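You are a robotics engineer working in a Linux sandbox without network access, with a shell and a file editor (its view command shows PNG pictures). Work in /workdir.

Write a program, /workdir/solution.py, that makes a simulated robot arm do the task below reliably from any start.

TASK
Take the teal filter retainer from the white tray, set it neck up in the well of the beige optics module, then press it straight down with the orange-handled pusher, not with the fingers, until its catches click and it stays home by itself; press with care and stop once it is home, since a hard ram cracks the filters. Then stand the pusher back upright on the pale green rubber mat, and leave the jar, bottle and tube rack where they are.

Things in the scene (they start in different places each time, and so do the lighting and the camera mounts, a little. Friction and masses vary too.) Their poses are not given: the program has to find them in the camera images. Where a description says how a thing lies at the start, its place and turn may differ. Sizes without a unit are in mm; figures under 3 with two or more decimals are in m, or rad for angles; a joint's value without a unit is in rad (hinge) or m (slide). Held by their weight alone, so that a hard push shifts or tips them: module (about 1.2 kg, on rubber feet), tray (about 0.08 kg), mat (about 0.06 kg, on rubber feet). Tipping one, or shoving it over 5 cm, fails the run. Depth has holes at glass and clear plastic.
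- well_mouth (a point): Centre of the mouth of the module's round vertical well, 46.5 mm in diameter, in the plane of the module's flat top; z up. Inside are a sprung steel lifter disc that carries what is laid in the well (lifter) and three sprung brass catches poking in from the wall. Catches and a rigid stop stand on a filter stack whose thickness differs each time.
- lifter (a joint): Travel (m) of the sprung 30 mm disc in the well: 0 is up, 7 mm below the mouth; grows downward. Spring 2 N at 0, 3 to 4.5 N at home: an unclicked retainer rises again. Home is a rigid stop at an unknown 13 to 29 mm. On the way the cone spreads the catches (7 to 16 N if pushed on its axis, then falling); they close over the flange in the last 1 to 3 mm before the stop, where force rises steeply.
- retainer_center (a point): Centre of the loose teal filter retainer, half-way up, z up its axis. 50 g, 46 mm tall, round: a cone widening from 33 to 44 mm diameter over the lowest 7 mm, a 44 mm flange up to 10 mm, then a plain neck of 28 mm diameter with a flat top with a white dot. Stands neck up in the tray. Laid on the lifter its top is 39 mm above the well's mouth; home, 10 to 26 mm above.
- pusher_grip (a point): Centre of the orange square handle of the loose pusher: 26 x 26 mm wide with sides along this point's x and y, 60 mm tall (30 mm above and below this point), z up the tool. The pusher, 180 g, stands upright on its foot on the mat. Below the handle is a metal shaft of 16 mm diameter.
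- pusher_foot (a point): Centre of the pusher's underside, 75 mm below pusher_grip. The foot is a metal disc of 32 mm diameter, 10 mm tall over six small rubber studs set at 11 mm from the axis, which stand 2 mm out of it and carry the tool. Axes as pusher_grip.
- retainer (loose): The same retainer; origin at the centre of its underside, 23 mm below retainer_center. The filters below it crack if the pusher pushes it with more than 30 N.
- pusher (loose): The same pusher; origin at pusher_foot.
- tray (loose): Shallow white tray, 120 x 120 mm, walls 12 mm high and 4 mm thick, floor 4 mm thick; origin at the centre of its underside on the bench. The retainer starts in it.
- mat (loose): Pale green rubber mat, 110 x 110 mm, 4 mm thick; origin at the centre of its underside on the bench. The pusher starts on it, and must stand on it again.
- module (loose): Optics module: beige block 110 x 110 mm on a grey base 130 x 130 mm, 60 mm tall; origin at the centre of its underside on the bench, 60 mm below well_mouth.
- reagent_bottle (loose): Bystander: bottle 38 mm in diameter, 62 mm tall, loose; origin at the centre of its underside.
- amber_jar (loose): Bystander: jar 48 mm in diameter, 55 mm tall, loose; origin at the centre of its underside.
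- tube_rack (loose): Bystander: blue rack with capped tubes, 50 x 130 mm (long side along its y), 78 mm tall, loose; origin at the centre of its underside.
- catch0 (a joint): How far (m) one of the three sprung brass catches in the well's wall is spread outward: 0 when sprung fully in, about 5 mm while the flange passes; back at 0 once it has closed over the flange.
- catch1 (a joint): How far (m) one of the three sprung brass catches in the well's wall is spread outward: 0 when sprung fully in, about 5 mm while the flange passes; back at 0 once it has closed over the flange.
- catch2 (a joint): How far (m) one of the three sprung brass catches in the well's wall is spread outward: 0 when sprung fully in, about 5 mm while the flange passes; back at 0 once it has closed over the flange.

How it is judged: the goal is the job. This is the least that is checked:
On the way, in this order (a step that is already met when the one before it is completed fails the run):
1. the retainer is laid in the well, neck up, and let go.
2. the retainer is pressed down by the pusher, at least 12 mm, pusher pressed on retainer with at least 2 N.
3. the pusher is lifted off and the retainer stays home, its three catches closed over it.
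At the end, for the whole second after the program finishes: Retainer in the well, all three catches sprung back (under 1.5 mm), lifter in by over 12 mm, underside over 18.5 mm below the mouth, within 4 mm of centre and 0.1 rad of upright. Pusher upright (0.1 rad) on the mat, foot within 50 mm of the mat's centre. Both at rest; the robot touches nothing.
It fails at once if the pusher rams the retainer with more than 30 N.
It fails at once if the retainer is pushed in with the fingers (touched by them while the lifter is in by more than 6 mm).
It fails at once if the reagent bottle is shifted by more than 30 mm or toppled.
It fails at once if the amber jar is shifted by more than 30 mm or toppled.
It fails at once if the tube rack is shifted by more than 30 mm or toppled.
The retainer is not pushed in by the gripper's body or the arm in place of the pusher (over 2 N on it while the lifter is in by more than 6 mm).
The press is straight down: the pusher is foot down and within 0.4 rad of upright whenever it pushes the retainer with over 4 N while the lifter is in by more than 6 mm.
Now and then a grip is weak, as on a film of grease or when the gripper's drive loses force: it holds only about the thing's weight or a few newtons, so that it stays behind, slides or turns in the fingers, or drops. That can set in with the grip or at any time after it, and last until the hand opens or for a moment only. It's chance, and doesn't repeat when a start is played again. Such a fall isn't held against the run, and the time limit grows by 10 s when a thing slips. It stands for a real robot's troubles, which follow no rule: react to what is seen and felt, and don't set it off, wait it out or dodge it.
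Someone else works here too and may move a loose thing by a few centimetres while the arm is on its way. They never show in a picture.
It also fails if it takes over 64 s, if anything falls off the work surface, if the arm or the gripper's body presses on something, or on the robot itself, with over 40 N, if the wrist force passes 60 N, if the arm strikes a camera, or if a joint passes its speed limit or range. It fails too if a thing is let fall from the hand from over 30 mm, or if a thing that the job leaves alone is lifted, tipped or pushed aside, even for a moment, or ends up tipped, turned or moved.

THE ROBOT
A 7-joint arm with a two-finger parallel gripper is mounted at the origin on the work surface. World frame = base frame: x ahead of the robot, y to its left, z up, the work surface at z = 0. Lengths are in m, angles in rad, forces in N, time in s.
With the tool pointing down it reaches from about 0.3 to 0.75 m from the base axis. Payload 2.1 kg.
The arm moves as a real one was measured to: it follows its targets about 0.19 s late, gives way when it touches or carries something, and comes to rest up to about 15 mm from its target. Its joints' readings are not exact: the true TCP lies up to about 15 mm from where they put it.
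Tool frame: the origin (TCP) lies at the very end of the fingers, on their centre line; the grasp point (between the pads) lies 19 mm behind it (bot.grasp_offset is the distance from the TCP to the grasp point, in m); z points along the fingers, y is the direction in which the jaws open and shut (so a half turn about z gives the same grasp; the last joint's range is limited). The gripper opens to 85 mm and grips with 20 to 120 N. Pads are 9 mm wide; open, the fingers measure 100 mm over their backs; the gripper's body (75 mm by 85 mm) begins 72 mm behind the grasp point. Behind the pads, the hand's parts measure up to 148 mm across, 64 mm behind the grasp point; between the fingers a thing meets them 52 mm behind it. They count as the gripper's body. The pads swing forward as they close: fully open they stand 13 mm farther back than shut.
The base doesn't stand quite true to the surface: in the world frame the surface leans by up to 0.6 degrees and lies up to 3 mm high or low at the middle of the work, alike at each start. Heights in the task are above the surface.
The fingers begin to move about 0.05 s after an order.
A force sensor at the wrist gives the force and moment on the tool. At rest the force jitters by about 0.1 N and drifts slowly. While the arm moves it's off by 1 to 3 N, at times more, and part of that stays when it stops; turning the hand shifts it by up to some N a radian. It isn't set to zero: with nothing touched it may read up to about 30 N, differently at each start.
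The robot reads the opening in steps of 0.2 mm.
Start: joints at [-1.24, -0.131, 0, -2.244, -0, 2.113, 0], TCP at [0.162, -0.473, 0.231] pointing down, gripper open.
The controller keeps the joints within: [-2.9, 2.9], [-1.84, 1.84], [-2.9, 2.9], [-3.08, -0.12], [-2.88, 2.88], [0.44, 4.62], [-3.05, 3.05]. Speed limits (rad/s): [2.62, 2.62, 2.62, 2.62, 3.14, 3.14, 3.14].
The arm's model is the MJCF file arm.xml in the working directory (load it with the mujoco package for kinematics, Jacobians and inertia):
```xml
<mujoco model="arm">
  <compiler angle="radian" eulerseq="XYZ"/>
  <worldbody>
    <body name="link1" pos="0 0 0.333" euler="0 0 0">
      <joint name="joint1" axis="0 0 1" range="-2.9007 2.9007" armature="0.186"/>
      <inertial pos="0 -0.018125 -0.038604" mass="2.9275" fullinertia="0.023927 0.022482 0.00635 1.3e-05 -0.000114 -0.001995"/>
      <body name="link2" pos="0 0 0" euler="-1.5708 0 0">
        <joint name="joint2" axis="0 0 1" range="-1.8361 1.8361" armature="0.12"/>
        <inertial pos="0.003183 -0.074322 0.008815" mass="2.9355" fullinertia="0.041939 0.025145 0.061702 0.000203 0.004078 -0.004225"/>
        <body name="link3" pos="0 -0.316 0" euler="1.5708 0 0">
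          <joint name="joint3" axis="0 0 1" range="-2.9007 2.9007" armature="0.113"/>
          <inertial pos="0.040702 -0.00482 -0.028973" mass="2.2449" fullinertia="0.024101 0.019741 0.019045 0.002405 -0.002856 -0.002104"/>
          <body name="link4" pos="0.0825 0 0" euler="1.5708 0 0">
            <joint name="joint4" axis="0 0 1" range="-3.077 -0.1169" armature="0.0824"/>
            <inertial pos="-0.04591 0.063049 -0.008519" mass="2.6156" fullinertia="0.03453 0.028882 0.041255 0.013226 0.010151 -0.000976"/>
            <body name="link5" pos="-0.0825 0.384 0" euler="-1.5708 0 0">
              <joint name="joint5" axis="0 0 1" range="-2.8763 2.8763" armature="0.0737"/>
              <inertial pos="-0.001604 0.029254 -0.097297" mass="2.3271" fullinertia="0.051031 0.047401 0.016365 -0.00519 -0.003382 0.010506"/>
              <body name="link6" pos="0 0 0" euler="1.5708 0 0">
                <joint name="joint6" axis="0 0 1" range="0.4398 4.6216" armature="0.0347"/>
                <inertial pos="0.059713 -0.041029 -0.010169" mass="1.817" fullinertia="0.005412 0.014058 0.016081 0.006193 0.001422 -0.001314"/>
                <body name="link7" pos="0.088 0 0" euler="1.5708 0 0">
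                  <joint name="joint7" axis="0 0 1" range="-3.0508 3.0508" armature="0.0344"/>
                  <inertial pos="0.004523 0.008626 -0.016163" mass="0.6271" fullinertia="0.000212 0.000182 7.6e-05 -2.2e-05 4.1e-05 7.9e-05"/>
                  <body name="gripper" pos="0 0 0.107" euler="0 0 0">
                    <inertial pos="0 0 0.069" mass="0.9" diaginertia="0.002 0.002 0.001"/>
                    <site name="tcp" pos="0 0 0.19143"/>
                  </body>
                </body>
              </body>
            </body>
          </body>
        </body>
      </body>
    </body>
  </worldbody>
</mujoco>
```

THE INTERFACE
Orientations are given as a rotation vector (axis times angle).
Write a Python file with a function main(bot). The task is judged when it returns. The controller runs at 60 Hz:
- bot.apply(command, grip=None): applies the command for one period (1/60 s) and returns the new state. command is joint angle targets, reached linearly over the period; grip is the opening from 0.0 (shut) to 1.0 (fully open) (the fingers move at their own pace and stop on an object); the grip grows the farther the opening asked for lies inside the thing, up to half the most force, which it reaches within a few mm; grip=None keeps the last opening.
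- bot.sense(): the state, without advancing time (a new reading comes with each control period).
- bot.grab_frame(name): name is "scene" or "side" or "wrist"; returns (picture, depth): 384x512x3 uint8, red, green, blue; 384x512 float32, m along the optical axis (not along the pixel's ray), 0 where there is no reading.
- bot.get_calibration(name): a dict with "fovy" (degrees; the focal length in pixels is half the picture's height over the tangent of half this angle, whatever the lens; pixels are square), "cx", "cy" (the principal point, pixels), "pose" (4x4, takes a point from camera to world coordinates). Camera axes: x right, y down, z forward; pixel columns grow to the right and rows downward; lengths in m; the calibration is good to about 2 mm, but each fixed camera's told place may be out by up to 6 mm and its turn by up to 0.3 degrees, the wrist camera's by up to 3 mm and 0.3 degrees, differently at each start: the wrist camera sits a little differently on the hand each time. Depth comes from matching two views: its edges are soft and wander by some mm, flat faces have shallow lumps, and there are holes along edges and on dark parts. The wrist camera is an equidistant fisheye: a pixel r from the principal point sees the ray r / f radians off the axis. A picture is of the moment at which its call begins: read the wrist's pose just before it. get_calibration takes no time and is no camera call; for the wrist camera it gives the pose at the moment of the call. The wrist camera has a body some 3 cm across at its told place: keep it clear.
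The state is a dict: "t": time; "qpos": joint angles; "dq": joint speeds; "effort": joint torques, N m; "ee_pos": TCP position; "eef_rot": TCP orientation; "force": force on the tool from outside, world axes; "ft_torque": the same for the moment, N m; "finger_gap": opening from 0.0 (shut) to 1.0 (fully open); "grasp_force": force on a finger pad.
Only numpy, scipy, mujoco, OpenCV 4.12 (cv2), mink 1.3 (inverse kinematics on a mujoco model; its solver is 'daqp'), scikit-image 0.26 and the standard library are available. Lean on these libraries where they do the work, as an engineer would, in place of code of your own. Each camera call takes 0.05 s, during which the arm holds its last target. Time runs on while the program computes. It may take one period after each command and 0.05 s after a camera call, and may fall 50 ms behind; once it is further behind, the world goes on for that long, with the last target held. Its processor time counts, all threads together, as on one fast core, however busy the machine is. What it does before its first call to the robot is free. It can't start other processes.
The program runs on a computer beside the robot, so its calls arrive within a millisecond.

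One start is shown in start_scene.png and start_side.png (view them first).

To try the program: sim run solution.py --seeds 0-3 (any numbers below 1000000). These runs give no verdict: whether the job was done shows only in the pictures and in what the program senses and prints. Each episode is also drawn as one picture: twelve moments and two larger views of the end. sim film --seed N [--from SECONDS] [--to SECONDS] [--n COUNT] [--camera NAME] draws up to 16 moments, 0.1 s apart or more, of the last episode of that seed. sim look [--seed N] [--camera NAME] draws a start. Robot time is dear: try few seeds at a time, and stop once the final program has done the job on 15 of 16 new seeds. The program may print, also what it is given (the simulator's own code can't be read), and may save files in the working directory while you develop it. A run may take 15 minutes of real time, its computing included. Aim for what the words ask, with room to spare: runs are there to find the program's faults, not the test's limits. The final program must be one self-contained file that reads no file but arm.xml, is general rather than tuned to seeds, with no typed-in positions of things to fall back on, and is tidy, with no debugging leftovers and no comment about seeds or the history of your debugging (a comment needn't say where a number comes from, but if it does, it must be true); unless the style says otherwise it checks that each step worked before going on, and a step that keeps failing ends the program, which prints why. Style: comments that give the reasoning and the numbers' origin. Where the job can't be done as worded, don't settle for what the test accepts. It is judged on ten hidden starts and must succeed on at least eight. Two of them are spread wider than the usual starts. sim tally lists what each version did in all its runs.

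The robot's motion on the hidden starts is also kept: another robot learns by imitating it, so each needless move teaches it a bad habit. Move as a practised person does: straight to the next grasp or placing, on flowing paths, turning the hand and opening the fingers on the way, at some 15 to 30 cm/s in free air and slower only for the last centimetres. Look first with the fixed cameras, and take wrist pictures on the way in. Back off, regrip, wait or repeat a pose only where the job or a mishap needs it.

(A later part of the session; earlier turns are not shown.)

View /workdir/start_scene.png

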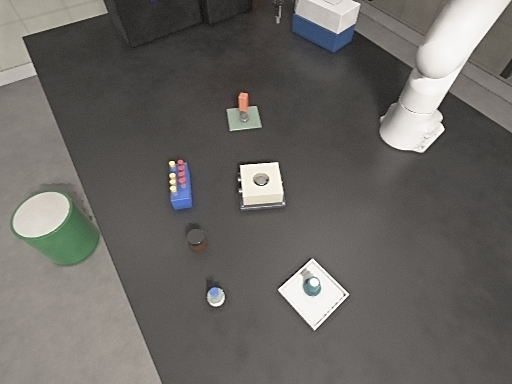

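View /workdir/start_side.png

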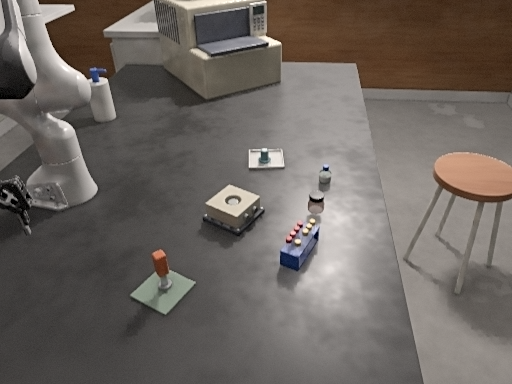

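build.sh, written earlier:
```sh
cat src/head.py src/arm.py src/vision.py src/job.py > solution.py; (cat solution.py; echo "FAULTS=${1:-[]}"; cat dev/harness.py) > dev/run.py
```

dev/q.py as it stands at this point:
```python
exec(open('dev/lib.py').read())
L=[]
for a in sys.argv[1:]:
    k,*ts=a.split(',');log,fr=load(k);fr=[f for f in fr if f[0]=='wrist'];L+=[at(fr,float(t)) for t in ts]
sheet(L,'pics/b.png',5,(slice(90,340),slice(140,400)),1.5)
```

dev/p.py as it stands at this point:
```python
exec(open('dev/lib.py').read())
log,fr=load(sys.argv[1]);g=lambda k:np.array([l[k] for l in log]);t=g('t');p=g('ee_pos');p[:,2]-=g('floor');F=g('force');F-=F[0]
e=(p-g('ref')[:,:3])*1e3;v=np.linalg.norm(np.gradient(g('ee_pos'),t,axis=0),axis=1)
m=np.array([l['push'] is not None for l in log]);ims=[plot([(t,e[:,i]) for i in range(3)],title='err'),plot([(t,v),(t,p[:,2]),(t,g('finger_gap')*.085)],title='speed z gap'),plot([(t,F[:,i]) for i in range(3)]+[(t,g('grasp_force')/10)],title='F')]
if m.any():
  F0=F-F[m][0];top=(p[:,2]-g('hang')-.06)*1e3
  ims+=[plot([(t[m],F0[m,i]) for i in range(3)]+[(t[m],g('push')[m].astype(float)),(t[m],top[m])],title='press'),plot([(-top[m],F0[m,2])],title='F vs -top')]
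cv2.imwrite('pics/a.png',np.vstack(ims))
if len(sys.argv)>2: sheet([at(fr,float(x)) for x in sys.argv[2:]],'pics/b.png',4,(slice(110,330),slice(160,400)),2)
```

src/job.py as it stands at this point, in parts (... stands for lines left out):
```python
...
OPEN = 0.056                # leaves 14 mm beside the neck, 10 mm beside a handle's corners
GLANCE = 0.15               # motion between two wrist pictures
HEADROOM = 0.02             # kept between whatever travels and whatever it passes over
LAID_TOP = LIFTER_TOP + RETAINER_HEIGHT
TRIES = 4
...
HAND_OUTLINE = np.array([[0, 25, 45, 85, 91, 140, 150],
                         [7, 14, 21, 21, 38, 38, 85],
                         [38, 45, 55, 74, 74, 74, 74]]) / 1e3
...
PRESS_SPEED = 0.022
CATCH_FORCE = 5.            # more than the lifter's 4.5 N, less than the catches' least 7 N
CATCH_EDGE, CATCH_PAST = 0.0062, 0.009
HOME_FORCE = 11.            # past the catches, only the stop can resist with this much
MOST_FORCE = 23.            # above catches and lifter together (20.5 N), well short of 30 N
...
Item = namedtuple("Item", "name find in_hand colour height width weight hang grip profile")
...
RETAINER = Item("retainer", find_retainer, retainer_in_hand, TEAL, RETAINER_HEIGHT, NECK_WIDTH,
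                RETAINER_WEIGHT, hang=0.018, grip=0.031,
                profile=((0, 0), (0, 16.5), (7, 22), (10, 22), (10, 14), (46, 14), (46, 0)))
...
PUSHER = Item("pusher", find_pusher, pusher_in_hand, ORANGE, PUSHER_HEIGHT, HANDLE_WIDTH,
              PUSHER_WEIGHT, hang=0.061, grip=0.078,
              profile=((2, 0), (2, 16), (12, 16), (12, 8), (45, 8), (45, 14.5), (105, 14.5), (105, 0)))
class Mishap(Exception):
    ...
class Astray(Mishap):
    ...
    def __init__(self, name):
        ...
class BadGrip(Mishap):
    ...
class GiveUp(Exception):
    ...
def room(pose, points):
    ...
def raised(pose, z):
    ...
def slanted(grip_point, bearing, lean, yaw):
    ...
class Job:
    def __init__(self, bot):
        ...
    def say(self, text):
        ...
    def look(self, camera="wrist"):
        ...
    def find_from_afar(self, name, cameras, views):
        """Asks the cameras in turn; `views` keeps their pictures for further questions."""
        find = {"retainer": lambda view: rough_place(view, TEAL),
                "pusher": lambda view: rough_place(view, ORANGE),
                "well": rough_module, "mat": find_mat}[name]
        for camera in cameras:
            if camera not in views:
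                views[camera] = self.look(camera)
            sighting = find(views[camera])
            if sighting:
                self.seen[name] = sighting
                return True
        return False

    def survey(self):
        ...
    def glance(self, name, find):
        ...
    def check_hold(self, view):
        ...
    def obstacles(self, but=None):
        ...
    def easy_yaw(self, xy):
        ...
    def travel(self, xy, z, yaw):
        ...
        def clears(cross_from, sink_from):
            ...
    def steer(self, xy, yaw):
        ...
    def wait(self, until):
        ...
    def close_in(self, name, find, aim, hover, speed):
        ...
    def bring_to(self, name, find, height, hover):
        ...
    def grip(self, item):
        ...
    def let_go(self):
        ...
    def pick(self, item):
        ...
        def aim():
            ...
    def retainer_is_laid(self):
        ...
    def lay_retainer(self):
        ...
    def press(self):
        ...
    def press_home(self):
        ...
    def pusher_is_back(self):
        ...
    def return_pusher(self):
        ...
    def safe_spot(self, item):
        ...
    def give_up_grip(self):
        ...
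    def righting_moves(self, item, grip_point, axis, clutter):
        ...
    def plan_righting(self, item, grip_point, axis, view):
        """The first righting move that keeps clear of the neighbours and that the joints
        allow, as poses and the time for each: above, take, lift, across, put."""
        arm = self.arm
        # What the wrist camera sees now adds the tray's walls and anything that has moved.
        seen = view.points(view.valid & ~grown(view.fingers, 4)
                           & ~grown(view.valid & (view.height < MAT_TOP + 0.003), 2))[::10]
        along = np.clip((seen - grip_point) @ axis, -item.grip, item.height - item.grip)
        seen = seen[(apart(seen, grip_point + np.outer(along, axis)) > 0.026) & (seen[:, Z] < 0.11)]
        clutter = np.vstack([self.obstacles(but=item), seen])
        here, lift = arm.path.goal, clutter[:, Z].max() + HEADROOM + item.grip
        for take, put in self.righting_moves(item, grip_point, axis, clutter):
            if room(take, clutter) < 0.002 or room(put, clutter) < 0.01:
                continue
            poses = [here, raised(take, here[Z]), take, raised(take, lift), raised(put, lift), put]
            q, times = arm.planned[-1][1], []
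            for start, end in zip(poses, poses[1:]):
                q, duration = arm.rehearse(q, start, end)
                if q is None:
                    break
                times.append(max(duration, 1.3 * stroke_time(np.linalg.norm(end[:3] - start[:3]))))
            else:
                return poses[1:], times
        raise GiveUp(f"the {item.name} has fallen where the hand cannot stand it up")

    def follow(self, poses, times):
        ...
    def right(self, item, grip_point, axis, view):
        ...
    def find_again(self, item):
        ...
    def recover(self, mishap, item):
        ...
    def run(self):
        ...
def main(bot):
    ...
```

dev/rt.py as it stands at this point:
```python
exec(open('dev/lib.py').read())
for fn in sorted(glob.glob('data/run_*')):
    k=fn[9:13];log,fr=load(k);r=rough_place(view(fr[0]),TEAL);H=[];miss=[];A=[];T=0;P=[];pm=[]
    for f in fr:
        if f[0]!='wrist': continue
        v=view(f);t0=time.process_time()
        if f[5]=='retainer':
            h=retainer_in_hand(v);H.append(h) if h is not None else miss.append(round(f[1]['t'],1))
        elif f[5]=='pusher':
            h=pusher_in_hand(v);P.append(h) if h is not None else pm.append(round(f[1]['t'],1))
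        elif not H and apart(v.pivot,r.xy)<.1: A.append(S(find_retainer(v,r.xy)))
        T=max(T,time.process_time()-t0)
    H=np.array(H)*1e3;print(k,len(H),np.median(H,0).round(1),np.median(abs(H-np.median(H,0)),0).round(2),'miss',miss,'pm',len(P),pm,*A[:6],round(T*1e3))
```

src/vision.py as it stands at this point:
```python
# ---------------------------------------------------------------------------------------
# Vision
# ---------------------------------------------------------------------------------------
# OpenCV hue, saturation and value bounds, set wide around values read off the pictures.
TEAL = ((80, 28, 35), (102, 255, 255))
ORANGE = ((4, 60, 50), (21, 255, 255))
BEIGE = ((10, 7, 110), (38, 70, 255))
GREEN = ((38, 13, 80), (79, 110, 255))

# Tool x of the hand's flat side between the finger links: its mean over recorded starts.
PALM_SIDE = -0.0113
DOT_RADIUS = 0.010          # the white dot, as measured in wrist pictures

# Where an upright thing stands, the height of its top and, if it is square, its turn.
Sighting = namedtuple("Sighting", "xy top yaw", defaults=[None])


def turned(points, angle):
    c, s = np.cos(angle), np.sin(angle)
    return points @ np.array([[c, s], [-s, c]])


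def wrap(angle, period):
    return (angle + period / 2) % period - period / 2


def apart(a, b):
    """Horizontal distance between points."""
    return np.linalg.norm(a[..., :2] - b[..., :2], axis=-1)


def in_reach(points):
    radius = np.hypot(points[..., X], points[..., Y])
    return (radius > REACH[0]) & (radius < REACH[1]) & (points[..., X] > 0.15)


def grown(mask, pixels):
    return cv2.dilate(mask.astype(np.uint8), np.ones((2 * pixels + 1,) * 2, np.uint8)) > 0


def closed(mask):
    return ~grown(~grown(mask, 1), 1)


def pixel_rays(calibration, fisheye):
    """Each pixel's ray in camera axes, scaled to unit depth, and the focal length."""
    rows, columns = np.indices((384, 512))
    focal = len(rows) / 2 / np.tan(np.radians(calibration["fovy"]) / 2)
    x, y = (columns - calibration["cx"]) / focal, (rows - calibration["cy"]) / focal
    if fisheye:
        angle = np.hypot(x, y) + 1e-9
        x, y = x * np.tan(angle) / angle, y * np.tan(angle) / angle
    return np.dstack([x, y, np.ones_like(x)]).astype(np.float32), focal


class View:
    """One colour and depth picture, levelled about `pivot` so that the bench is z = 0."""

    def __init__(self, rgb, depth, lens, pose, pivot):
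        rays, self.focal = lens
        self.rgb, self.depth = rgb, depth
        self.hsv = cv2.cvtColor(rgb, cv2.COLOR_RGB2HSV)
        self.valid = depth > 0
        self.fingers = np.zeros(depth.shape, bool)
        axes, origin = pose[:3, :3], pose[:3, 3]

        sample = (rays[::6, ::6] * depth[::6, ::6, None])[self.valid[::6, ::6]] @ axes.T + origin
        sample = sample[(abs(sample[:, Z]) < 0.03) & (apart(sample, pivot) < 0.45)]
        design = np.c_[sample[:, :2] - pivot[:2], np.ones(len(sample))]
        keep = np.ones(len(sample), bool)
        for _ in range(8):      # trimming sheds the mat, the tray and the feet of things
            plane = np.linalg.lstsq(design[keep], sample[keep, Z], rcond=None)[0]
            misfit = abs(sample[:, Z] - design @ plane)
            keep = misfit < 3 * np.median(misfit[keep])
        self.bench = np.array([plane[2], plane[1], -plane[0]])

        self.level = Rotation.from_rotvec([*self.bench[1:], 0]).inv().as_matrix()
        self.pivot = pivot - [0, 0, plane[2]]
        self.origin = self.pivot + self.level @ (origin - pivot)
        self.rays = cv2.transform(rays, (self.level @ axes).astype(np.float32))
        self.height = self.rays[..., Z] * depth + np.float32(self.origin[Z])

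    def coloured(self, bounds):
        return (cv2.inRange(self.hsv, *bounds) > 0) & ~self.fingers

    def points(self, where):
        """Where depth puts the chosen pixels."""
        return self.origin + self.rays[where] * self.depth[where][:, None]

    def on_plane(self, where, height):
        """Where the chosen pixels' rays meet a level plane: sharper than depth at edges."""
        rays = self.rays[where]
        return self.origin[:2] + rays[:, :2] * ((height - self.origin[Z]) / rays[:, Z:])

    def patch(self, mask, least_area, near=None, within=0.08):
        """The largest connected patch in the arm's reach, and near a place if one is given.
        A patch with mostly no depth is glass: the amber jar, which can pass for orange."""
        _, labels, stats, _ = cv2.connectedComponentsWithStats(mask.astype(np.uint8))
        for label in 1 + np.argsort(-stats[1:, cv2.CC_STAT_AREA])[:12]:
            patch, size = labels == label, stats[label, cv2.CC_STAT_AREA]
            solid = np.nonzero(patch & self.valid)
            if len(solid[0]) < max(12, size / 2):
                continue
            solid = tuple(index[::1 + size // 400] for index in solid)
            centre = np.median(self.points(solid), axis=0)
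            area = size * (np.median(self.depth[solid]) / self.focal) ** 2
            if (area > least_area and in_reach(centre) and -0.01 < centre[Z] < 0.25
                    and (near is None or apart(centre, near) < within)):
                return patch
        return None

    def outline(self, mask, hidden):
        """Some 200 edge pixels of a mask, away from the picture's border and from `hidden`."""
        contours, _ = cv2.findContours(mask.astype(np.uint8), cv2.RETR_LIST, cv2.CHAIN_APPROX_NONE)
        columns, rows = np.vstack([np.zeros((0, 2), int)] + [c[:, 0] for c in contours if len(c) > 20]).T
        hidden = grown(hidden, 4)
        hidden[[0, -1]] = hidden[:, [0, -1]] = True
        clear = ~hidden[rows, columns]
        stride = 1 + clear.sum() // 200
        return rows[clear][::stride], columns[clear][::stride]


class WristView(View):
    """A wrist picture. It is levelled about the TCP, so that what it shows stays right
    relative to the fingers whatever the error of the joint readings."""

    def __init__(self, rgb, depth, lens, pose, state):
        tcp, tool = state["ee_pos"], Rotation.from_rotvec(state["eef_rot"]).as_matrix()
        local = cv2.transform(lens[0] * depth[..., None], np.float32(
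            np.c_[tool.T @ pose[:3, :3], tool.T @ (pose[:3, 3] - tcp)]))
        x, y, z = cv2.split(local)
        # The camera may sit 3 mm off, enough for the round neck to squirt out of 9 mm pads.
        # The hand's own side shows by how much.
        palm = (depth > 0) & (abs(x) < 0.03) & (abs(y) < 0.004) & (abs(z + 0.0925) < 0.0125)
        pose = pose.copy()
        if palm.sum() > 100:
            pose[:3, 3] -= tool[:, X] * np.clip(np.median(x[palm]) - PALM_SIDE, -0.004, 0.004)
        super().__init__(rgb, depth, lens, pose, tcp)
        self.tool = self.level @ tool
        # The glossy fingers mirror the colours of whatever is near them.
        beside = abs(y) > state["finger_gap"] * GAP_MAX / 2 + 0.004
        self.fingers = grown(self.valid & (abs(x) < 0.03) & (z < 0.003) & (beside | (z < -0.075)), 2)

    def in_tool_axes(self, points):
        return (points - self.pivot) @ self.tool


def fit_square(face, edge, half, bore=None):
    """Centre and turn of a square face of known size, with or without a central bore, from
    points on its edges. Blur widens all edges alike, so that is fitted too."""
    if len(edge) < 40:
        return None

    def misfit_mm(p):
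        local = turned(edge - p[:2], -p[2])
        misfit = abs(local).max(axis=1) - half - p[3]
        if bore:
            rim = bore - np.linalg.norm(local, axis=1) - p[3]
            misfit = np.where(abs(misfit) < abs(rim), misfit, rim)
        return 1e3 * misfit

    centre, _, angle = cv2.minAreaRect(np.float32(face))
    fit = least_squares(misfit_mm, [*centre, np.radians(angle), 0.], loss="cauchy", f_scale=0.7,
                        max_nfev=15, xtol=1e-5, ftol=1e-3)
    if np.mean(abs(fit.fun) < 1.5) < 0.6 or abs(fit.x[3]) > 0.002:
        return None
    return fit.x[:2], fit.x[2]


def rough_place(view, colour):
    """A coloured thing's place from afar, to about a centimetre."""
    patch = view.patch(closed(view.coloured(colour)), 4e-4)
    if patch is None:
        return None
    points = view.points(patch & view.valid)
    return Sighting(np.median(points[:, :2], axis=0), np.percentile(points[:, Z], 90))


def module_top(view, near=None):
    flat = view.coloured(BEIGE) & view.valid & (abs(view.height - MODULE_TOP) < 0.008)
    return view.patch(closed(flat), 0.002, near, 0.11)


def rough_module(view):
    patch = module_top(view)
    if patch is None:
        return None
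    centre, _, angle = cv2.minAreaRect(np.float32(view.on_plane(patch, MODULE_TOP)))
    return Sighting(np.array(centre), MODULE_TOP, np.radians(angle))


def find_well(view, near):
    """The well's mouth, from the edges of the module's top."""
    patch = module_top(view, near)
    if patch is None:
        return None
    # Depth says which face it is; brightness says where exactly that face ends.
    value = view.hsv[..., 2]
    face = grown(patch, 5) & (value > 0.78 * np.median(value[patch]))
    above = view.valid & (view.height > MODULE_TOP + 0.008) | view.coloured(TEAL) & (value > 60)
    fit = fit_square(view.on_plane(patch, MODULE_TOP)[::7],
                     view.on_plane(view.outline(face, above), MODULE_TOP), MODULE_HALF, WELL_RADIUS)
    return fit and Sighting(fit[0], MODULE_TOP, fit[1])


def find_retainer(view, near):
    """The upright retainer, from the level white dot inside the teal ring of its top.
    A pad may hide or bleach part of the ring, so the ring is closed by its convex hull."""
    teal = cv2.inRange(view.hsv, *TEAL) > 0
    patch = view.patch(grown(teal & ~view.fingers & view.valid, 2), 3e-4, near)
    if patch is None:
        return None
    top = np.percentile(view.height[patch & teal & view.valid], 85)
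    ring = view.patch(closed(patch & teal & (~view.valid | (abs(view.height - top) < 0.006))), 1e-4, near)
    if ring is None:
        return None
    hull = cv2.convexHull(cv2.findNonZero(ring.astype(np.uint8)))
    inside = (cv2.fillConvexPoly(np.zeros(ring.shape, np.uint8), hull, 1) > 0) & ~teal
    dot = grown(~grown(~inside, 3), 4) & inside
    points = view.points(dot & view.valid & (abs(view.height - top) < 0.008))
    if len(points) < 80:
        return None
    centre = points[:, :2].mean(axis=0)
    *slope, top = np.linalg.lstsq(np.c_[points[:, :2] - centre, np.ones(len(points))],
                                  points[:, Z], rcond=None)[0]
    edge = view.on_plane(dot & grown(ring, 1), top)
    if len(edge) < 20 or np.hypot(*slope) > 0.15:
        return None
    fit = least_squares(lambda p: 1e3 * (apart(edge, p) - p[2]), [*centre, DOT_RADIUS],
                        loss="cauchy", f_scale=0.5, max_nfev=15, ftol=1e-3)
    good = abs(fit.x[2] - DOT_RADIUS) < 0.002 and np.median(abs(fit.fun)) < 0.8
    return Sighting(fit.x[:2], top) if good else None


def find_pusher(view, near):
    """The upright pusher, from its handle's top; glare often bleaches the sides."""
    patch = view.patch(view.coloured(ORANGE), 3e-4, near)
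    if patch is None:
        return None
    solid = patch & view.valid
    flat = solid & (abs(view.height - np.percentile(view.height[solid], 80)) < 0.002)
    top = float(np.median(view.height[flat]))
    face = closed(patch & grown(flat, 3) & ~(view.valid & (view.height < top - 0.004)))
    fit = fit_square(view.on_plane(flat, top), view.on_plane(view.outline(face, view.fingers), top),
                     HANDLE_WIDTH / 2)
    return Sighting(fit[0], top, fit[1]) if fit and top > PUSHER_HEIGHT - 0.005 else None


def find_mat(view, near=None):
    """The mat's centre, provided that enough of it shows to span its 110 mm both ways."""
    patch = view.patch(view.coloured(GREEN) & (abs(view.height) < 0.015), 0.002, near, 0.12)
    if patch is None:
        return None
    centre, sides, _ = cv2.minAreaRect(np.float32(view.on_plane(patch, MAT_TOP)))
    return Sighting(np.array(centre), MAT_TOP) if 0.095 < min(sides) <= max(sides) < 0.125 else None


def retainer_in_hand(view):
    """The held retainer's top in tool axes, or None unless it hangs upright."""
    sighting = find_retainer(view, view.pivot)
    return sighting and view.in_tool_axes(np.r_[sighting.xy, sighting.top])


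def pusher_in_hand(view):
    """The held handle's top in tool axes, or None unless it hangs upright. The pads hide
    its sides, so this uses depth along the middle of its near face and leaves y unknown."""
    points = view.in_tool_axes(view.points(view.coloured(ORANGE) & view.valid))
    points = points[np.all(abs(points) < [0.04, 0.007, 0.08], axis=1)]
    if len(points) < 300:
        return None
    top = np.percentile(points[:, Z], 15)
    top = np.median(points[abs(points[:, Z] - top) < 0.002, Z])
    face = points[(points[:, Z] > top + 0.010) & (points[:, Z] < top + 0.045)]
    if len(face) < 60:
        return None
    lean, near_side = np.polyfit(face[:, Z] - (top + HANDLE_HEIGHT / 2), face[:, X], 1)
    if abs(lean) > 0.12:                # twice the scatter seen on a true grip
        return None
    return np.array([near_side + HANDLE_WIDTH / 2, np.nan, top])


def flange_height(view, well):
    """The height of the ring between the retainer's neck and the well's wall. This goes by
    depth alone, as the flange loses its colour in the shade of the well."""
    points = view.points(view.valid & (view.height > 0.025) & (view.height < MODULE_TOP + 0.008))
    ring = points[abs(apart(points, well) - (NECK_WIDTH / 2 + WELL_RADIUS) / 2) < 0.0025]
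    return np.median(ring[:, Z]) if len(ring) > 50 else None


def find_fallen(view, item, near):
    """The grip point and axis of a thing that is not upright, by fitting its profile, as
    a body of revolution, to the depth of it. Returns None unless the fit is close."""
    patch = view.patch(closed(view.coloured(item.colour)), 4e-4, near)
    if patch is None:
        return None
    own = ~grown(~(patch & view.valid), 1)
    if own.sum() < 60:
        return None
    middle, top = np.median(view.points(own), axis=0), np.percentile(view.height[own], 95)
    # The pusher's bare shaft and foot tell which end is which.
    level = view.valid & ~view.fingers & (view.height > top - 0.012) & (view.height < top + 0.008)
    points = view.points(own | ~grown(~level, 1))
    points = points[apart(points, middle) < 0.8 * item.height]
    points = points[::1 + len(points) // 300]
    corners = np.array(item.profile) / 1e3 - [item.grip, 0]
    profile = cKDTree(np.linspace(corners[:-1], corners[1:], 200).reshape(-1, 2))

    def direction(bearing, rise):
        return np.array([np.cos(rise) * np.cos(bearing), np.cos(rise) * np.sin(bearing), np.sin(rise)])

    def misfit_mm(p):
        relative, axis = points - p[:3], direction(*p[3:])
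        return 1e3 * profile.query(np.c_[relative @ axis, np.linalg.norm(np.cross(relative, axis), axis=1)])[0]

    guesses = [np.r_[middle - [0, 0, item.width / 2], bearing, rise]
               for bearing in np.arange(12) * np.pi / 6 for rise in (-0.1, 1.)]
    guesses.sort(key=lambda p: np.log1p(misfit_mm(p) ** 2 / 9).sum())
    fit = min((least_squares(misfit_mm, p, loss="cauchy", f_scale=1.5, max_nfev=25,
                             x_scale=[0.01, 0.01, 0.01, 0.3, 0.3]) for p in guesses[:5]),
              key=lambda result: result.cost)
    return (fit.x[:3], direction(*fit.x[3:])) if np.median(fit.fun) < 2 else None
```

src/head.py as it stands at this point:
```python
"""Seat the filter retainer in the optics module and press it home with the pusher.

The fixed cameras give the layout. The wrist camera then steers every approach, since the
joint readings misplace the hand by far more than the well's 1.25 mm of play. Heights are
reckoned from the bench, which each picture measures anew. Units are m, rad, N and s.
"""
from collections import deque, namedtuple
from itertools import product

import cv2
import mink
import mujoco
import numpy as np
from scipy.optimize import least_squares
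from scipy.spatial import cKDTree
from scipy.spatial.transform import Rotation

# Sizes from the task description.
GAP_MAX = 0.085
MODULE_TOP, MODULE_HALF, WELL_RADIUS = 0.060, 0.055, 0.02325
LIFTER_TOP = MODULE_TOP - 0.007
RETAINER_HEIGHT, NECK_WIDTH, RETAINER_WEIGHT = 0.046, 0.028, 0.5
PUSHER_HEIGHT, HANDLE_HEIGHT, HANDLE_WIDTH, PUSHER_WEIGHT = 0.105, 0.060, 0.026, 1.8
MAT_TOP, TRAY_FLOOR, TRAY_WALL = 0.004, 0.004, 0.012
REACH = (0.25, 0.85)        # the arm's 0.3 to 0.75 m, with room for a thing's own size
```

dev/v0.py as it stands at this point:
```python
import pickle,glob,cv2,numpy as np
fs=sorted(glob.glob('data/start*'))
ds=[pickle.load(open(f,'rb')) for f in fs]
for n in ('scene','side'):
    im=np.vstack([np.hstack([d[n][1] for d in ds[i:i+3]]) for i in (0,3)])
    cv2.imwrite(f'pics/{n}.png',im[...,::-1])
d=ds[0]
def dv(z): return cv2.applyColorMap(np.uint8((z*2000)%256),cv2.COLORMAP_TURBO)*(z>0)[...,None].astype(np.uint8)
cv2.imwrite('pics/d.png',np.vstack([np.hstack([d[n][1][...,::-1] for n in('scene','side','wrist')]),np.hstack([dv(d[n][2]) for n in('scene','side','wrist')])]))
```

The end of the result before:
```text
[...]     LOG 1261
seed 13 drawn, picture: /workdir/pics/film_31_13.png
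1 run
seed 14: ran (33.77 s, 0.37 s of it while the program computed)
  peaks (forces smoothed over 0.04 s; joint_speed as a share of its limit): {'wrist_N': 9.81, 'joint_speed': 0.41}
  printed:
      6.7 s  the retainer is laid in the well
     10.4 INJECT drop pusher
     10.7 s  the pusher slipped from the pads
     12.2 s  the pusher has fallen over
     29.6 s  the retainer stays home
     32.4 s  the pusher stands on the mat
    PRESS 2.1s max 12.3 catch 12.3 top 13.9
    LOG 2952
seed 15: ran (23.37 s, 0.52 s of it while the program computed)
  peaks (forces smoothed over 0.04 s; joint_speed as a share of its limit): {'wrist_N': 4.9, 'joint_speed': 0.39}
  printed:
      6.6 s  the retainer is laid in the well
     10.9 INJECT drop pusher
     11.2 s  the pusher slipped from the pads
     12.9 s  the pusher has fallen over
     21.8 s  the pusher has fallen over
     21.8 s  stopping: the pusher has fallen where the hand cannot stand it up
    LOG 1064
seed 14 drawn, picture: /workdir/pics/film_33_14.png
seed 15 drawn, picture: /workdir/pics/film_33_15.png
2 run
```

```bash
cd /workdir; python dev/q.py 1261,4.4,4.8,5.0,5.5,5.7 1064,11.6,12.8,15,20.8,21.8
cat > dev/pr.py <<'E'
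exec(open('dev/lib.py').read());exec(open('src/job.py').read())
from unittest.mock import Mock
k,name,t=sys.argv[1:4];log,fr=load(k);item=dict(r=RETAINER,p=PUSHER)[name]
f=at([f for f in fr if f[0]=='wrist'],float(t));v=view(f)
bot=Mock();bot.sense=lambda:f[1];bot.get_calibration=lambda n:(f if n=='wrist' else fr[0])[2]
j=Job(bot);j.look=lambda c='wrist':view(fr[0]);j.survey();j.first_rest['retainer']=np.r_[j.seen['retainer'].xy,.004]
for g in fr:
    if g[0]=='wrist' and g[1]['t']<=f[1]['t']:
        w=find_well(view(g),j.seen['well'].xy);j.seen['well']=w or j.seen['well']
if name=='p': j.seen['retainer']=Sighting(j.seen['well'].xy,.099)
print({n:S(s) for n,s in j.seen.items()})
gp,ax=find_fallen(v,item,rough_place(v,item.colour).xy);print(gp,ax)
_r=room;C=[]
def room(p,c):
    r=_r(p,c);C.append((tuple(p.round(3)),round(r*1e3,1)));globals()['CL']=c;return r
try: print(*j.plan_righting(item,gp,ax,v),sep='\n')
except GiveUp as e: print(e)
for c in list(dict.fromkeys(C))[:int(sys.argv[4])]: print(np.array(c[0]),c[1])
im=np.zeros((800,800,3),np.uint8);P=lambda p:(int(400-(p[1]-gp[1])*2500),int(400-(p[0]-gp[0])*2500))
for p in CL: cv2.circle(im,P(p),2,cv2.applyColorMap(np.uint8([[min(p[2]*2500,255)]]),cv2.COLORMAP_TURBO)[0,0].tolist(),-1)
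cv2.line(im,P(gp-ax*item.grip),P(gp+ax*(item.height-item.grip)),(255,255,255),2);cv2.circle(im,P(gp),5,(255,255,255));cv2.imwrite(f'pics/c{name}.png',im)
E
python dev/pr.py 1261 r 5.7 12; python dev/pr.py 1064 p 21.8 22; python -c "
import cv2,numpy as np;cv2.imwrite('pics/a.png',np.hstack([cv2.imread('pics/cr.png'),cv2.imread('pics/cp.png')]))"
```

View /workdir/pics/b.png

View /workdir/pics/a.png

```text
{'retainer': '(589.5 -241.8 t50.0 y0)', 'pusher': '(436.2 199.7 t109.0 y0)', 'well': '(641.5 64.2 t60.0 y-14)', 'mat': '(448.9 186.0 t4.0 y0)'}
[ 0.5816 -0.0146  0.0163] [-0.6567  0.7212 -0.2203]
the retainer has fallen where the hand cannot stand it up
[ 0.586 -0.02   0.009 -0.832 -0.592 -0.539] -21.0
[ 0.586 -0.02   0.009  2.309 -0.592 -0.539] -21.0
[ 0.585 -0.018  0.008 -0.832 -0.407 -0.37 ] -21.0
[ 0.585 -0.018  0.008  2.309 -0.407 -0.37 ] -21.0
[ 0.536 -0.02   0.012  2.309 -0.592 -0.539] 5.6
[ 0.551 -0.055  0.012  2.309 -0.592 -0.539] 7.1
[ 0.586 -0.07   0.012  2.309 -0.592 -0.539] -14.8
[ 0.622 -0.055  0.012  2.309 -0.592 -0.539] -19.1
[ 0.516  0.051  0.012  2.309 -0.592 -0.539] -32.6
[ 0.486 -0.02   0.012  2.309 -0.592 -0.539] 26.2
[ 0.582 -0.015  0.006 -0.832 -0.    -0.   ] -17.2
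[ 0.582 -0.015  0.006  2.309 -0.    -0.   ] -17.2
{'retainer': '(691.3 83.1 t99.0 y0)', 'pusher': '(512.8 -276.9 t109.0 y0)', 'well': '(691.3 83.1 t60.0 y-27)', 'mat': '(511.1 -269.6 t4.0 y0)'}
[0.5292 0.0159 0.0135] [-0.4604  0.8871 -0.0335]
the pusher has fallen where the hand cannot stand it up
[ 0.533  0.01   0.007  2.05  -0.71  -0.369] -12.2
[ 0.533  0.01   0.007 -1.092 -0.71  -0.369] -12.2
[ 0.532  0.011  0.005  2.05  -0.488 -0.253] -13.7
[ 0.532  0.011  0.005 -1.092 -0.488 -0.253] -13.7
[ 0.531  0.012  0.004  2.05  -0.355 -0.184] -18.8
[ 0.531  0.012  0.004 -1.092 -0.355 -0.184] -18.8
[ 0.533  0.11   0.012  2.05  -0.71  -0.369] 40.9
[ 0.529  0.016  0.004  2.05  -0.    -0.   ] -35.3
[ 0.529  0.016  0.004 -1.092 -0.    -0.   ] -35.3
[ 0.603 -0.061  0.012  2.05  -0.71  -0.369] -15.4
[ 0.536  0.114  0.012  2.835 -0.241 -0.763] 45.5
[ 0.607 -0.057  0.012  2.835 -0.241 -0.763] -46.2
[ 0.527  0.109  0.012  1.264 -0.763  0.241] 42.7
[ 0.598 -0.062  0.012  1.264 -0.763  0.241] -30.9
[ 0.536  0.119  0.012  3.62   0.369 -0.71 ] 0.6
[ 0.606 -0.051  0.012  3.62   0.369 -0.71 ] 24.0
[ 0.523  0.113  0.012  0.479 -0.369  0.71 ] -7.2
[ 0.594 -0.058  0.012  0.479 -0.369  0.71 ] -8.6
[ 0.531  0.123  0.012  4.406  0.763 -0.241] -67.0
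[ 0.602 -0.048  0.012  4.406  0.763 -0.241] 60.5
[ 0.522  0.118  0.012 -0.307  0.241  0.763] -34.5
[ 0.593 -0.053  0.012 -0.307  0.241  0.763] 17.6
```

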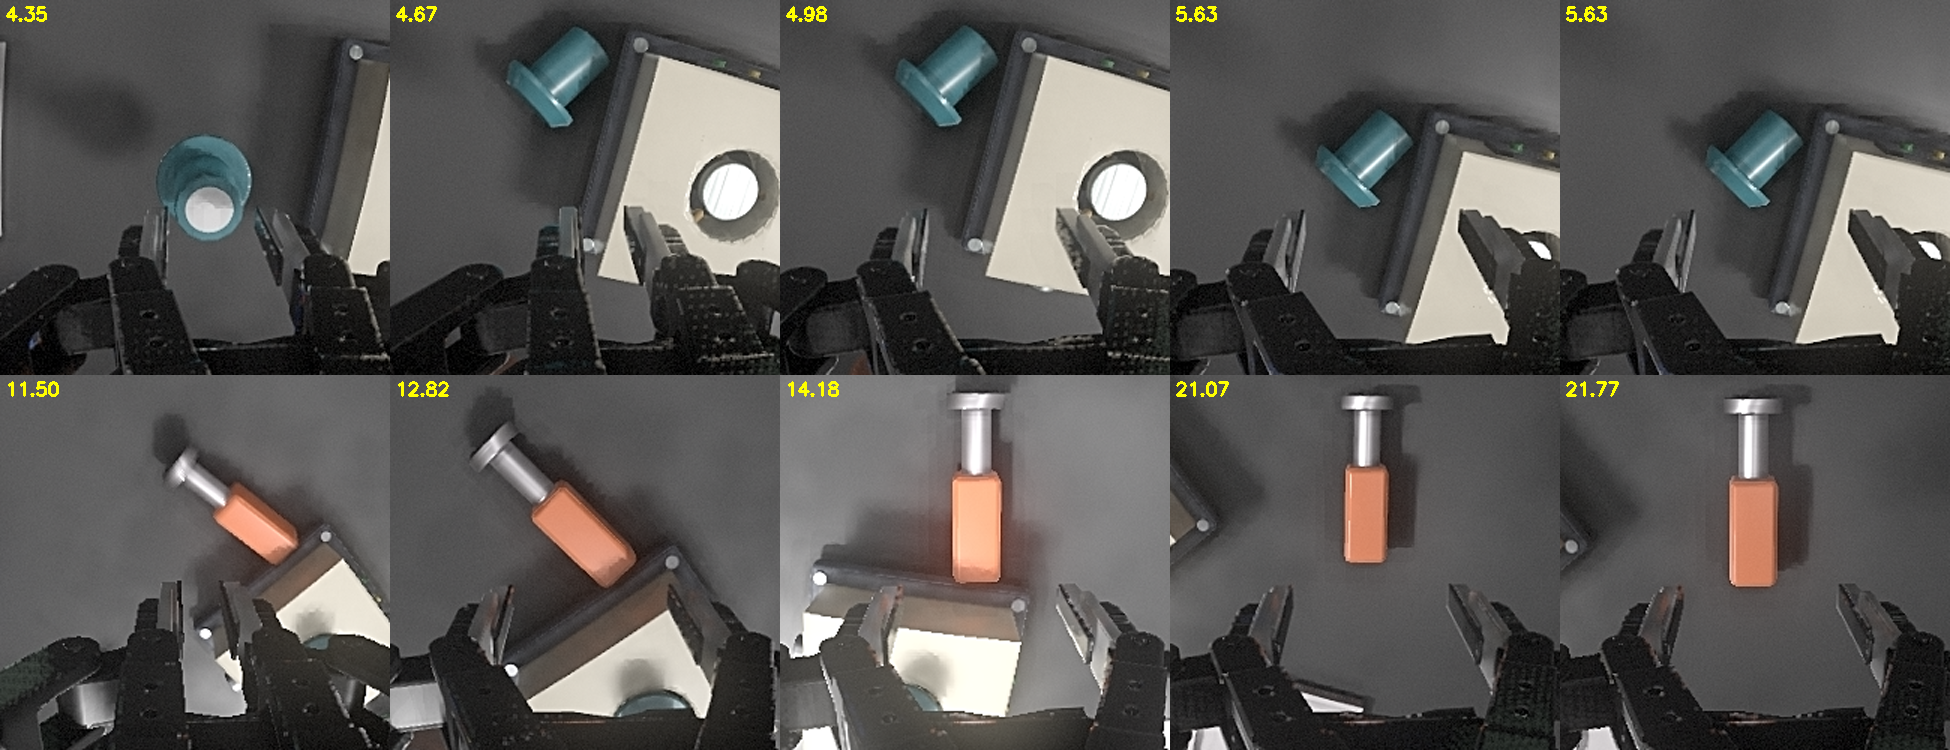

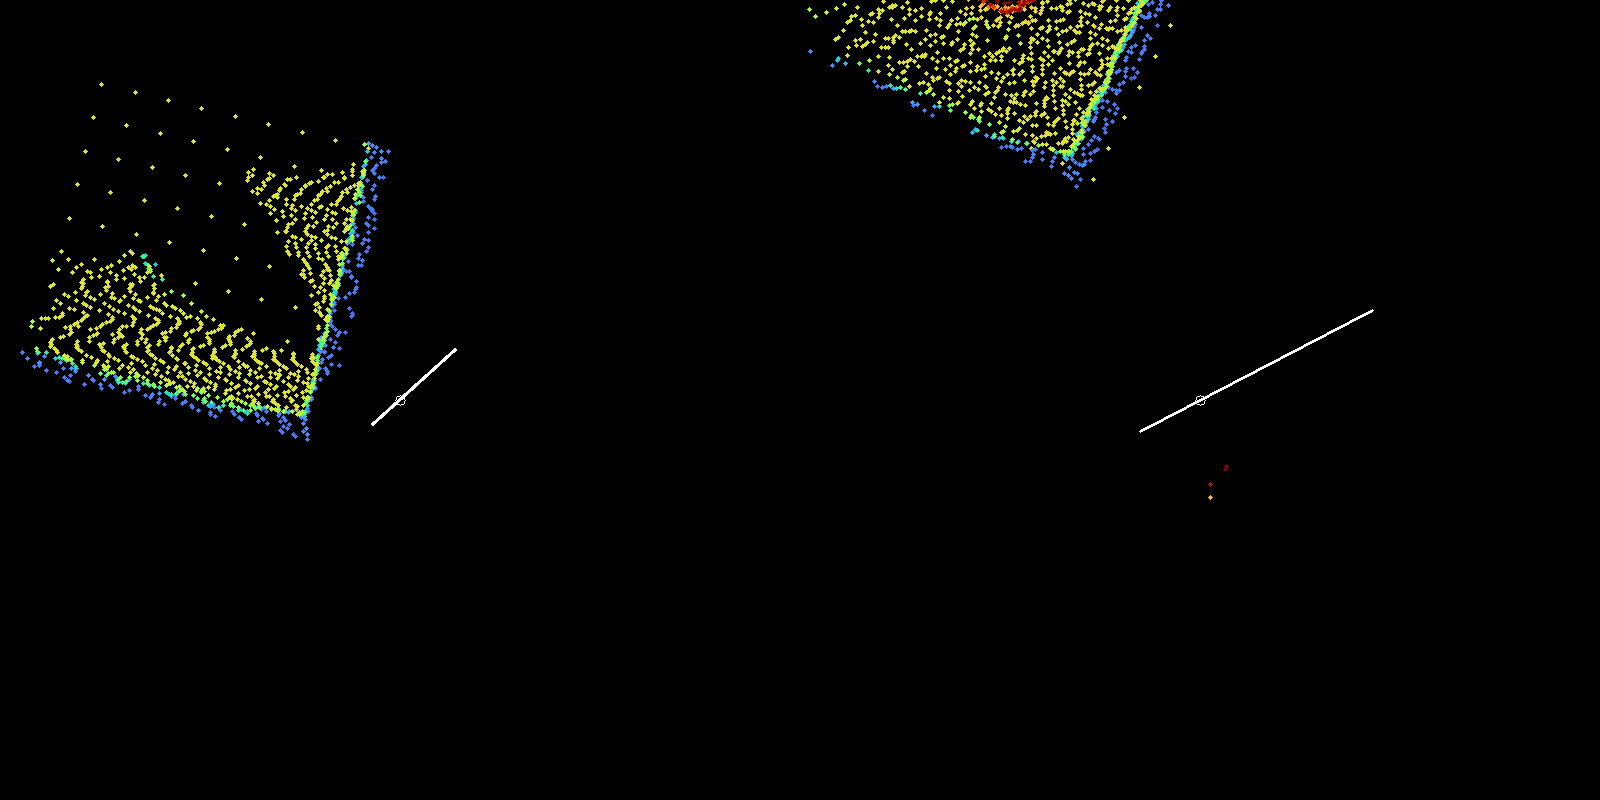

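```bash
cd /workdir; python - <<'E'
s=open('src/job.py').read()
s=s.replace("~grown(view.fingers, 4)","~grown(view.fingers, 8)").replace("(seen[:, Z] < 0.11)]","(seen[:, Z] < MODULE_TOP + 0.005)]")
open('src/job.py','w').write(s)
E
sh build.sh
cat > dev/col.py <<'E'
exec(open('dev/lib.py').read())
for fn in sorted(glob.glob('data/run_*')):
    k=fn[9:13];log,fr=load(k);v=view(fr[0]);o=[]
    for n,c,a,m in(('teal',TEAL,4e-4,1),('or',ORANGE,4e-4,1),('gr',GREEN,.002,abs(v.height)<.015),('be',BEIGE,.002,abs(v.height-.06)<.008)):
        p=v.patch(closed(v.coloured(c)&(m>0)),a);o.append('%s %d(%.1f) %s'%(n,p.sum(),p.sum()*(np.median(v.depth[p])/v.focal)**2/a,np.median(v.hsv[p],0).astype(int)))
    mat=find_mat(v);W=[];M=[];Sg=[];well=rough_module(v)
    for f in fr:
        if f[0]=='wrist' and f[5]:
            if f[5]=='pusher' and apart(f[1]['ee_pos'],mat.xy)<.06:
                w=view(f);M.append(find_mat(w,mat.xy) is not None);p=w.patch(w.coloured(GREEN)&(abs(w.height)<.015),.002);Sg.append(np.median(w.hsv[p],0) if p is not None else [0,0,0])
            if apart(f[1]['ee_pos'],well.xy)<.06: W.append(find_well(view(f),well.xy) is not None)
    print(k,*o,'| mat',sum(M),len(M),np.min(Sg,0) if Sg else '','well',sum(W),len(W),'r %.2f %.2f'%(np.hypot(*well.xy),np.hypot(*mat.xy)))
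E
export OMP_NUM_THREADS=1; python dev/col.py; for r in "U(.34,.42)" "U(.68,.76)"; do sed "s/U(.42,.68)/$r/" dev/lp.py > dev/lp2.py; python dev/lp2.py "[{}]"; done
```

```text
0118 teal 168(2.0) [ 86  39 128] or 237(6.3) [ 11 102 183] gr 663(3.9) [ 51  25 165] be 1182(4.3) [ 22  19 238] | mat 5 5 [ 63.  24. 201.] well 8 8 r 0.52 0.50
0139 teal 112(2.8) [ 90  53 138] or 268(3.2) [ 15  92 207] gr 1879(5.3) [ 53  26 215] be 1332(4.3) [ 25  12 244] | mat 6 6 [ 64.  22. 221.] well 10 10 r 0.62 0.60
0672 teal 103(2.6) [ 88  56 118] or 293(3.4) [ 12  98 230] gr 2007(5.7) [ 51  25 199] be 1281(4.3) [ 24  15 243] | mat 7 7 [ 63.  25. 171.] well 10 10 r 0.65 0.62
1064 teal 177(2.6) [ 92  52 137] or 279(6.6) [  9 109 194] gr 771(4.1) [ 53  24 186] be 1602(4.5) [ 24  13 243] | mat 7 7 [ 65.  23. 211.] well 3 3 r 0.69 0.58
1087 teal 178(2.7) [ 91  50 139] or 270(7.1) [  9 109 190] gr 690(4.1) [ 54  26 170] be 1236(4.3) [ 24  17 241] | mat 4 6 [ 63.  22. 210.] well 8 8 r 0.60 0.48
1238 teal 109(2.5) [ 90  46 134] or 378(3.9) [ 15  84 173] gr 2458(6.2) [ 49  21 222] be 1552(4.5) [ 24  10 246] | mat 6 6 [ 66.  25. 206.] well 9 9 r 0.58 0.60
1261 teal 111(2.7) [ 91  56 131] or 300(4.3) [ 13  91 226] gr 1606(5.5) [ 49  22 215] be 1552(4.7) [ 25  11 245] | mat 0 0  well 0 0 r 0.66 0.49
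1552 teal 106(2.4) [ 88  42 144] or 333(4.5) [ 13  90 231] gr 1838(5.8) [ 48  21 225] be 1374(4.4) [ 25  11 246] | mat 12 12 [ 65.  23. 204.] well 14 14 r 0.59 0.51
1967 teal 91(2.6) [ 89  44 123] or 343(3.6) [ 14  91 236] gr 2295(6.0) [ 52  26 203] be 1584(5.0) [ 24  15 243] | mat 7 7 [ 67.  26. 189.] well 8 9 r 0.64 0.69
2261 teal 108(2.7) [ 89  51 139] or 243(3.0) [ 16  81 237] gr 1693(5.2) [ 49  18 226] be 1055(4.2) [ 24  11 246] | mat 6 6 [ 64.  25. 200.] well 9 9 r 0.49 0.59
2370 teal 162(2.5) [ 91  49 135] or 251(6.1) [ 11 102 200] gr 754(4.1) [ 51  25 178] be 1168(4.4) [ 23  18 241] | mat 5 5 [ 64.  25. 218.] well 9 10 r 0.66 0.53
2502 teal 166(2.3) [ 87  38 128] or 253(5.4) [ 13  94 190] gr 882(4.4) [ 49  27 195] be 932(4.1) [ 24  17 244] | mat 2 5 [ 65.  26. 170.] well 8 8 r 0.46 0.65
2519 teal 98(2.6) [ 89  47 136] or 327(4.0) [ 15  85 212] gr 1903(5.9) [ 50  23 218] be 1018(4.1) [ 25  11 245] | mat 12 12 [ 63.  21. 214.] well 10 10 r 0.54 0.56
2952 teal 130(2.1) [ 90  37 141] or 262(6.3) [ 10 106 187] gr 788(4.3) [ 48  26 174] be 1098(4.4) [ 21  22 238] | mat 9 9 [ 63.  24. 213.] well 9 10 r 0.69 0.45
3676 teal 223(3.1) [ 89  53 127] or 268(7.6) [ 10 106 177] gr 656(4.1) [ 51  26 173] be 910(4.1) [ 23  19 238] | mat 6 6 [ 64.  25. 180.] well 13 13 r 0.49 0.58
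5601 teal 97(2.5) [ 89  46 130] or 247(3.6) [ 12  99 189] gr 1194(4.3) [ 48  26 213] be 1119(4.2) [ 23  17 243] | mat 6 7 [ 63.  25. 193.] well 9 10 r 0.53 0.47
{} peak [14.9 19.5 20.5 20.6] T [ 3.1  4.1 10. ] ok 1.0 vstd 4.3
{} peak [14.9 19.9 24.7 28.1] T [2.4 3.  3.7] ok 1.0 vstd 3.7
```

```bash
cd /workdir; python - <<'E'
s=open('src/vision.py').read()
def rep(a,b):
    global s
    assert a in s,a
    s=s.replace(a,b)
rep("BEIGE = ((10, 7, 110), (38, 70, 255))\n","")
rep("(79, 110, 255))\n","(79, 110, 255))\nPALE = ((0, 0, 110), (180, 70, 255))    # bright light bleaches the module's beige to white\n")
rep("coloured(BEIGE)","coloured(PALE)")
rep("closed(view.coloured(colour)), 4e-4)","closed(view.coloured(colour)), least_area)")
rep("def rough_place(view, colour):","def rough_place(view, colour, least_area=2.5e-4):")
rep("to about a centimetre","to a centimetre or two")
a=s.index('def find_mat');b=s.index('def retainer_in_hand')
s=s[:a]+'''def find_mat(view, near):
    """The mat's centre, from those of its edges that the hand and the pusher leave in view."""
    raised = view.valid & (view.height > 2 * MAT_TOP)
    patch = view.patch(closed(view.coloured(GREEN) & ~raised), 0.002, near, 0.12)
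    if patch is None:
        return None
    hull = cv2.convexHull(cv2.findNonZero(patch.astype(np.uint8)))
    rim = cv2.polylines(np.zeros(patch.shape, np.uint8), [hull], True, 1) > 0
    edge = view.outline(patch, raised | view.fingers | ~grown(rim, 10))
    fit = fit_square(view.on_plane(patch, MAT_TOP)[::7], view.on_plane(edge, MAT_TOP), MAT_HALF)
    return fit and Sighting(fit[0], MAT_TOP)


'''.replace('''    hull = cv2.convexHull(cv2.findNonZero(patch.astype(np.uint8)))
    rim = cv2.polylines(np.zeros(patch.shape, np.uint8), [hull], True, 1) > 0
''','').replace(" | ~grown(rim, 10)","").replace("raised","above")+s[b:]
open('src/vision.py','w').write(s)
s=open('src/job.py').read()
rep('''"well": rough_module, "mat": find_mat}[name]''','''"mat": lambda view: rough_place(view, GREEN, 0.002),
                "well": rough_module}[name]''')
open('src/job.py','w').write(s)
s=open('src/head.py').read()
rep("MAT_TOP, TRAY_FLOOR, TRAY_WALL = 0.004, 0.004, 0.012","MAT_TOP, MAT_HALF, TRAY_FLOOR, TRAY_WALL = 0.004, 0.055, 0.004, 0.012")
open('src/head.py','w').write(s)
E
sh build.sh
cat > dev/col.py <<'E'
exec(open('dev/lib.py').read())
for fn in sorted(glob.glob('data/run_*')):
    k=fn[9:13];log,fr=load(k);v=view(fr[0]);mat=rough_place(v,GREEN,.002);well=rough_module(v);M=[];W=[]
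    for f in fr:
        if f[0]=='wrist' and f[5]:
            if f[5]=='pusher' and apart(f[1]['ee_pos'],mat.xy)<.15: m=find_mat(view(f),mat.xy);M.append('-' if m is None else '%d,%d'%tuple((m.xy-mat.xy)*1e3))
            if apart(f[1]['ee_pos'],well.xy)<.06: W.append(find_well(view(f),well.xy) is not None)
    print(k,S(rough_place(v,TEAL)),S(rough_place(v,ORANGE)),S(well),sum(W),len(W),*M[-11:])
for f in sorted(glob.glob('data/start*')):
    v=mk('side',*pickle.load(open(f,'rb'))['side']);print(S(rough_place(v,TEAL)),S(rough_place(v,ORANGE)),S(rough_module(v)),S(rough_place(v,GREEN,.002)))
E
OMP_NUM_THREADS=1 python dev/col.py
```

```text
0118 (608.4 381.5 t42.4 y0) (430.4 -276.8 t98.7 y0) (516.4 53.9 t60.0 y17) 8 8 -13,-15 -13,-15 -13,-14 -13,-14 -13,-14 -14,-15 -13,-16 -13,-15
0139 (580.3 -207.8 t40.9 y0) (510.5 306.7 t108.4 y0) (619.2 68.5 t60.0 y-25) 10 10 -1,-16 -1,-16 -1,-17 -2,-19 - - -2,-16 -1,-16 -1,-16
0672 (613.3 -251.3 t38.5 y0) (552.6 326.5 t108.2 y0) (643.2 53.0 t60.0 y23) 10 10 -7,-10 -7,-10 -7,-11 -7,-12 - -8,-12 -8,-12 -7,-10 -7,-10
1064 (520.9 229.6 t42.2 y0) (512.8 -276.9 t102.3 y0) (687.1 98.6 t60.0 y-26) 3 3 -1,-18 -1,-18 -1,-17 - - -1,-18 -1,-18 -1,-17 - -
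1087 (529.0 240.0 t45.8 y0) (372.1 -262.5 t102.3 y0) (597.1 36.2 t60.0 y-13) 8 8 -11,-20 -11,-20 -11,-20 -11,-20 -10,-19 -10,-18 -10,-19 -10,-19 -10,-20 -10,-20
1238 (535.6 -157.0 t43.2 y0) (440.0 374.8 t106.5 y0) (568.7 134.2 t60.0 y-15) 9 9 1,-9 1,-9 1,-10 0,-12 - - 1,-12 1,-11 1,-10 1,-10
1261 (589.5 -241.8 t40.8 y0) (436.2 199.7 t108.9 y0) (649.7 95.4 t60.0 y-15) 0 0
1552 (588.4 -138.8 t43.2 y0) (435.1 238.6 t108.5 y0) (581.8 72.7 t60.0 y-21) 14 14 -6,-17 -4,-11 -4,-11 -4,-12 -5,-13 - - - -4,-12 -4,-11 -4,-11
1967 (518.2 -306.0 t41.6 y0) (583.0 357.4 t110.0 y0) (628.1 98.2 t60.0 y-18) 8 9 -1,3 -1,3 -2,2 -3,1 - - -2,2 -2,2 -2,3
2261 (618.2 -216.5 t43.1 y0) (542.5 254.7 t107.7 y0) (488.9 -25.6 t60.0 y4) 9 9 -8,0 -8,0 -8,0 -9,-1 -10,-2 -9,-1 -9,0 -8,0
2370 (603.1 199.2 t43.1 y0) (472.2 -231.4 t101.8 y0) (655.1 -59.6 t60.0 y16) 9 10 -3,-19 -2,-19 -2,-19 - -2,-19 -3,-19 -4,-20 -3,-20 -3,-19
2502 (536.7 347.5 t43.6 y0) (593.4 -180.5 t105.1 y0) (457.3 -74.0 t60.0 y-8) 8 8 -5,-12 -5,-12 -5,-13 -6,-13 -6,-13 -5,-12 -6,-13 -6,-13 -5,-13
2519 (534.6 -253.3 t39.0 y0) (470.2 333.5 t108.9 y0) (532.4 -48.1 t60.0 y-28) 10 10 -3,3 -3,2 - - -3,2 -3,3 -3,4 -2,4 -2,4 -2,4 -2,5
2952 (590.6 193.8 t41.5 y0) (424.8 -180.0 t103.4 y0) (686.7 -87.9 t60.0 y23) 9 10 -3,-20 -4,-21 -3,-20 -3,-20 -3,-20 -4,-21 -5,-21 - - -4,-21 -4,-20
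3676 (463.3 380.9 t43.7 y0) (451.7 -378.7 t97.2 y0) (478.2 -115.5 t60.0 y-29) 13 13 -4,-12 -3,-12 -3,-11 -3,-10 -4,-9 -3,-9 -4,-13 -3,-14 -4,-13
5601 (492.3 -209.6 t39.1 y0) (461.3 199.4 t107.5 y0) (527.4 -4.1 t60.0 y-24) 9 10 -2,-7 -2,-7 -3,-8 -4,-10 - - -3,-8 -3,-8 -3,-8 -3,-7
(617.8 -238.8 t39.7 y0) (544.3 247.8 t99.2 y0) (490.5 -34.7 t60.0 y10) -
(532.8 -270.8 t41.1 y0) (463.4 336.0 t93.3 y0) (531.7 -56.9 t60.0 y-27) -
(604.3 -276.5 t40.5 y0) - (638.1 33.3 t60.0 y23) (532.6 296.5 t15.7 y0)
(586.2 -228.6 t39.7 y0) (515.8 308.1 t97.5 y0) (629.4 55.5 t60.0 y-24) (516.1 298.0 t12.9 y0)
(490.8 -236.9 t36.6 y0) (454.9 193.2 t99.3 y0) (527.6 -19.3 t60.0 y-23) (423.9 160.2 t8.0 y0)
(513.5 222.7 t39.4 y0) (362.6 -264.8 t105.8 y0) (591.1 19.4 t60.0 y-9) (395.6 -283.0 t9.4 y0)
```

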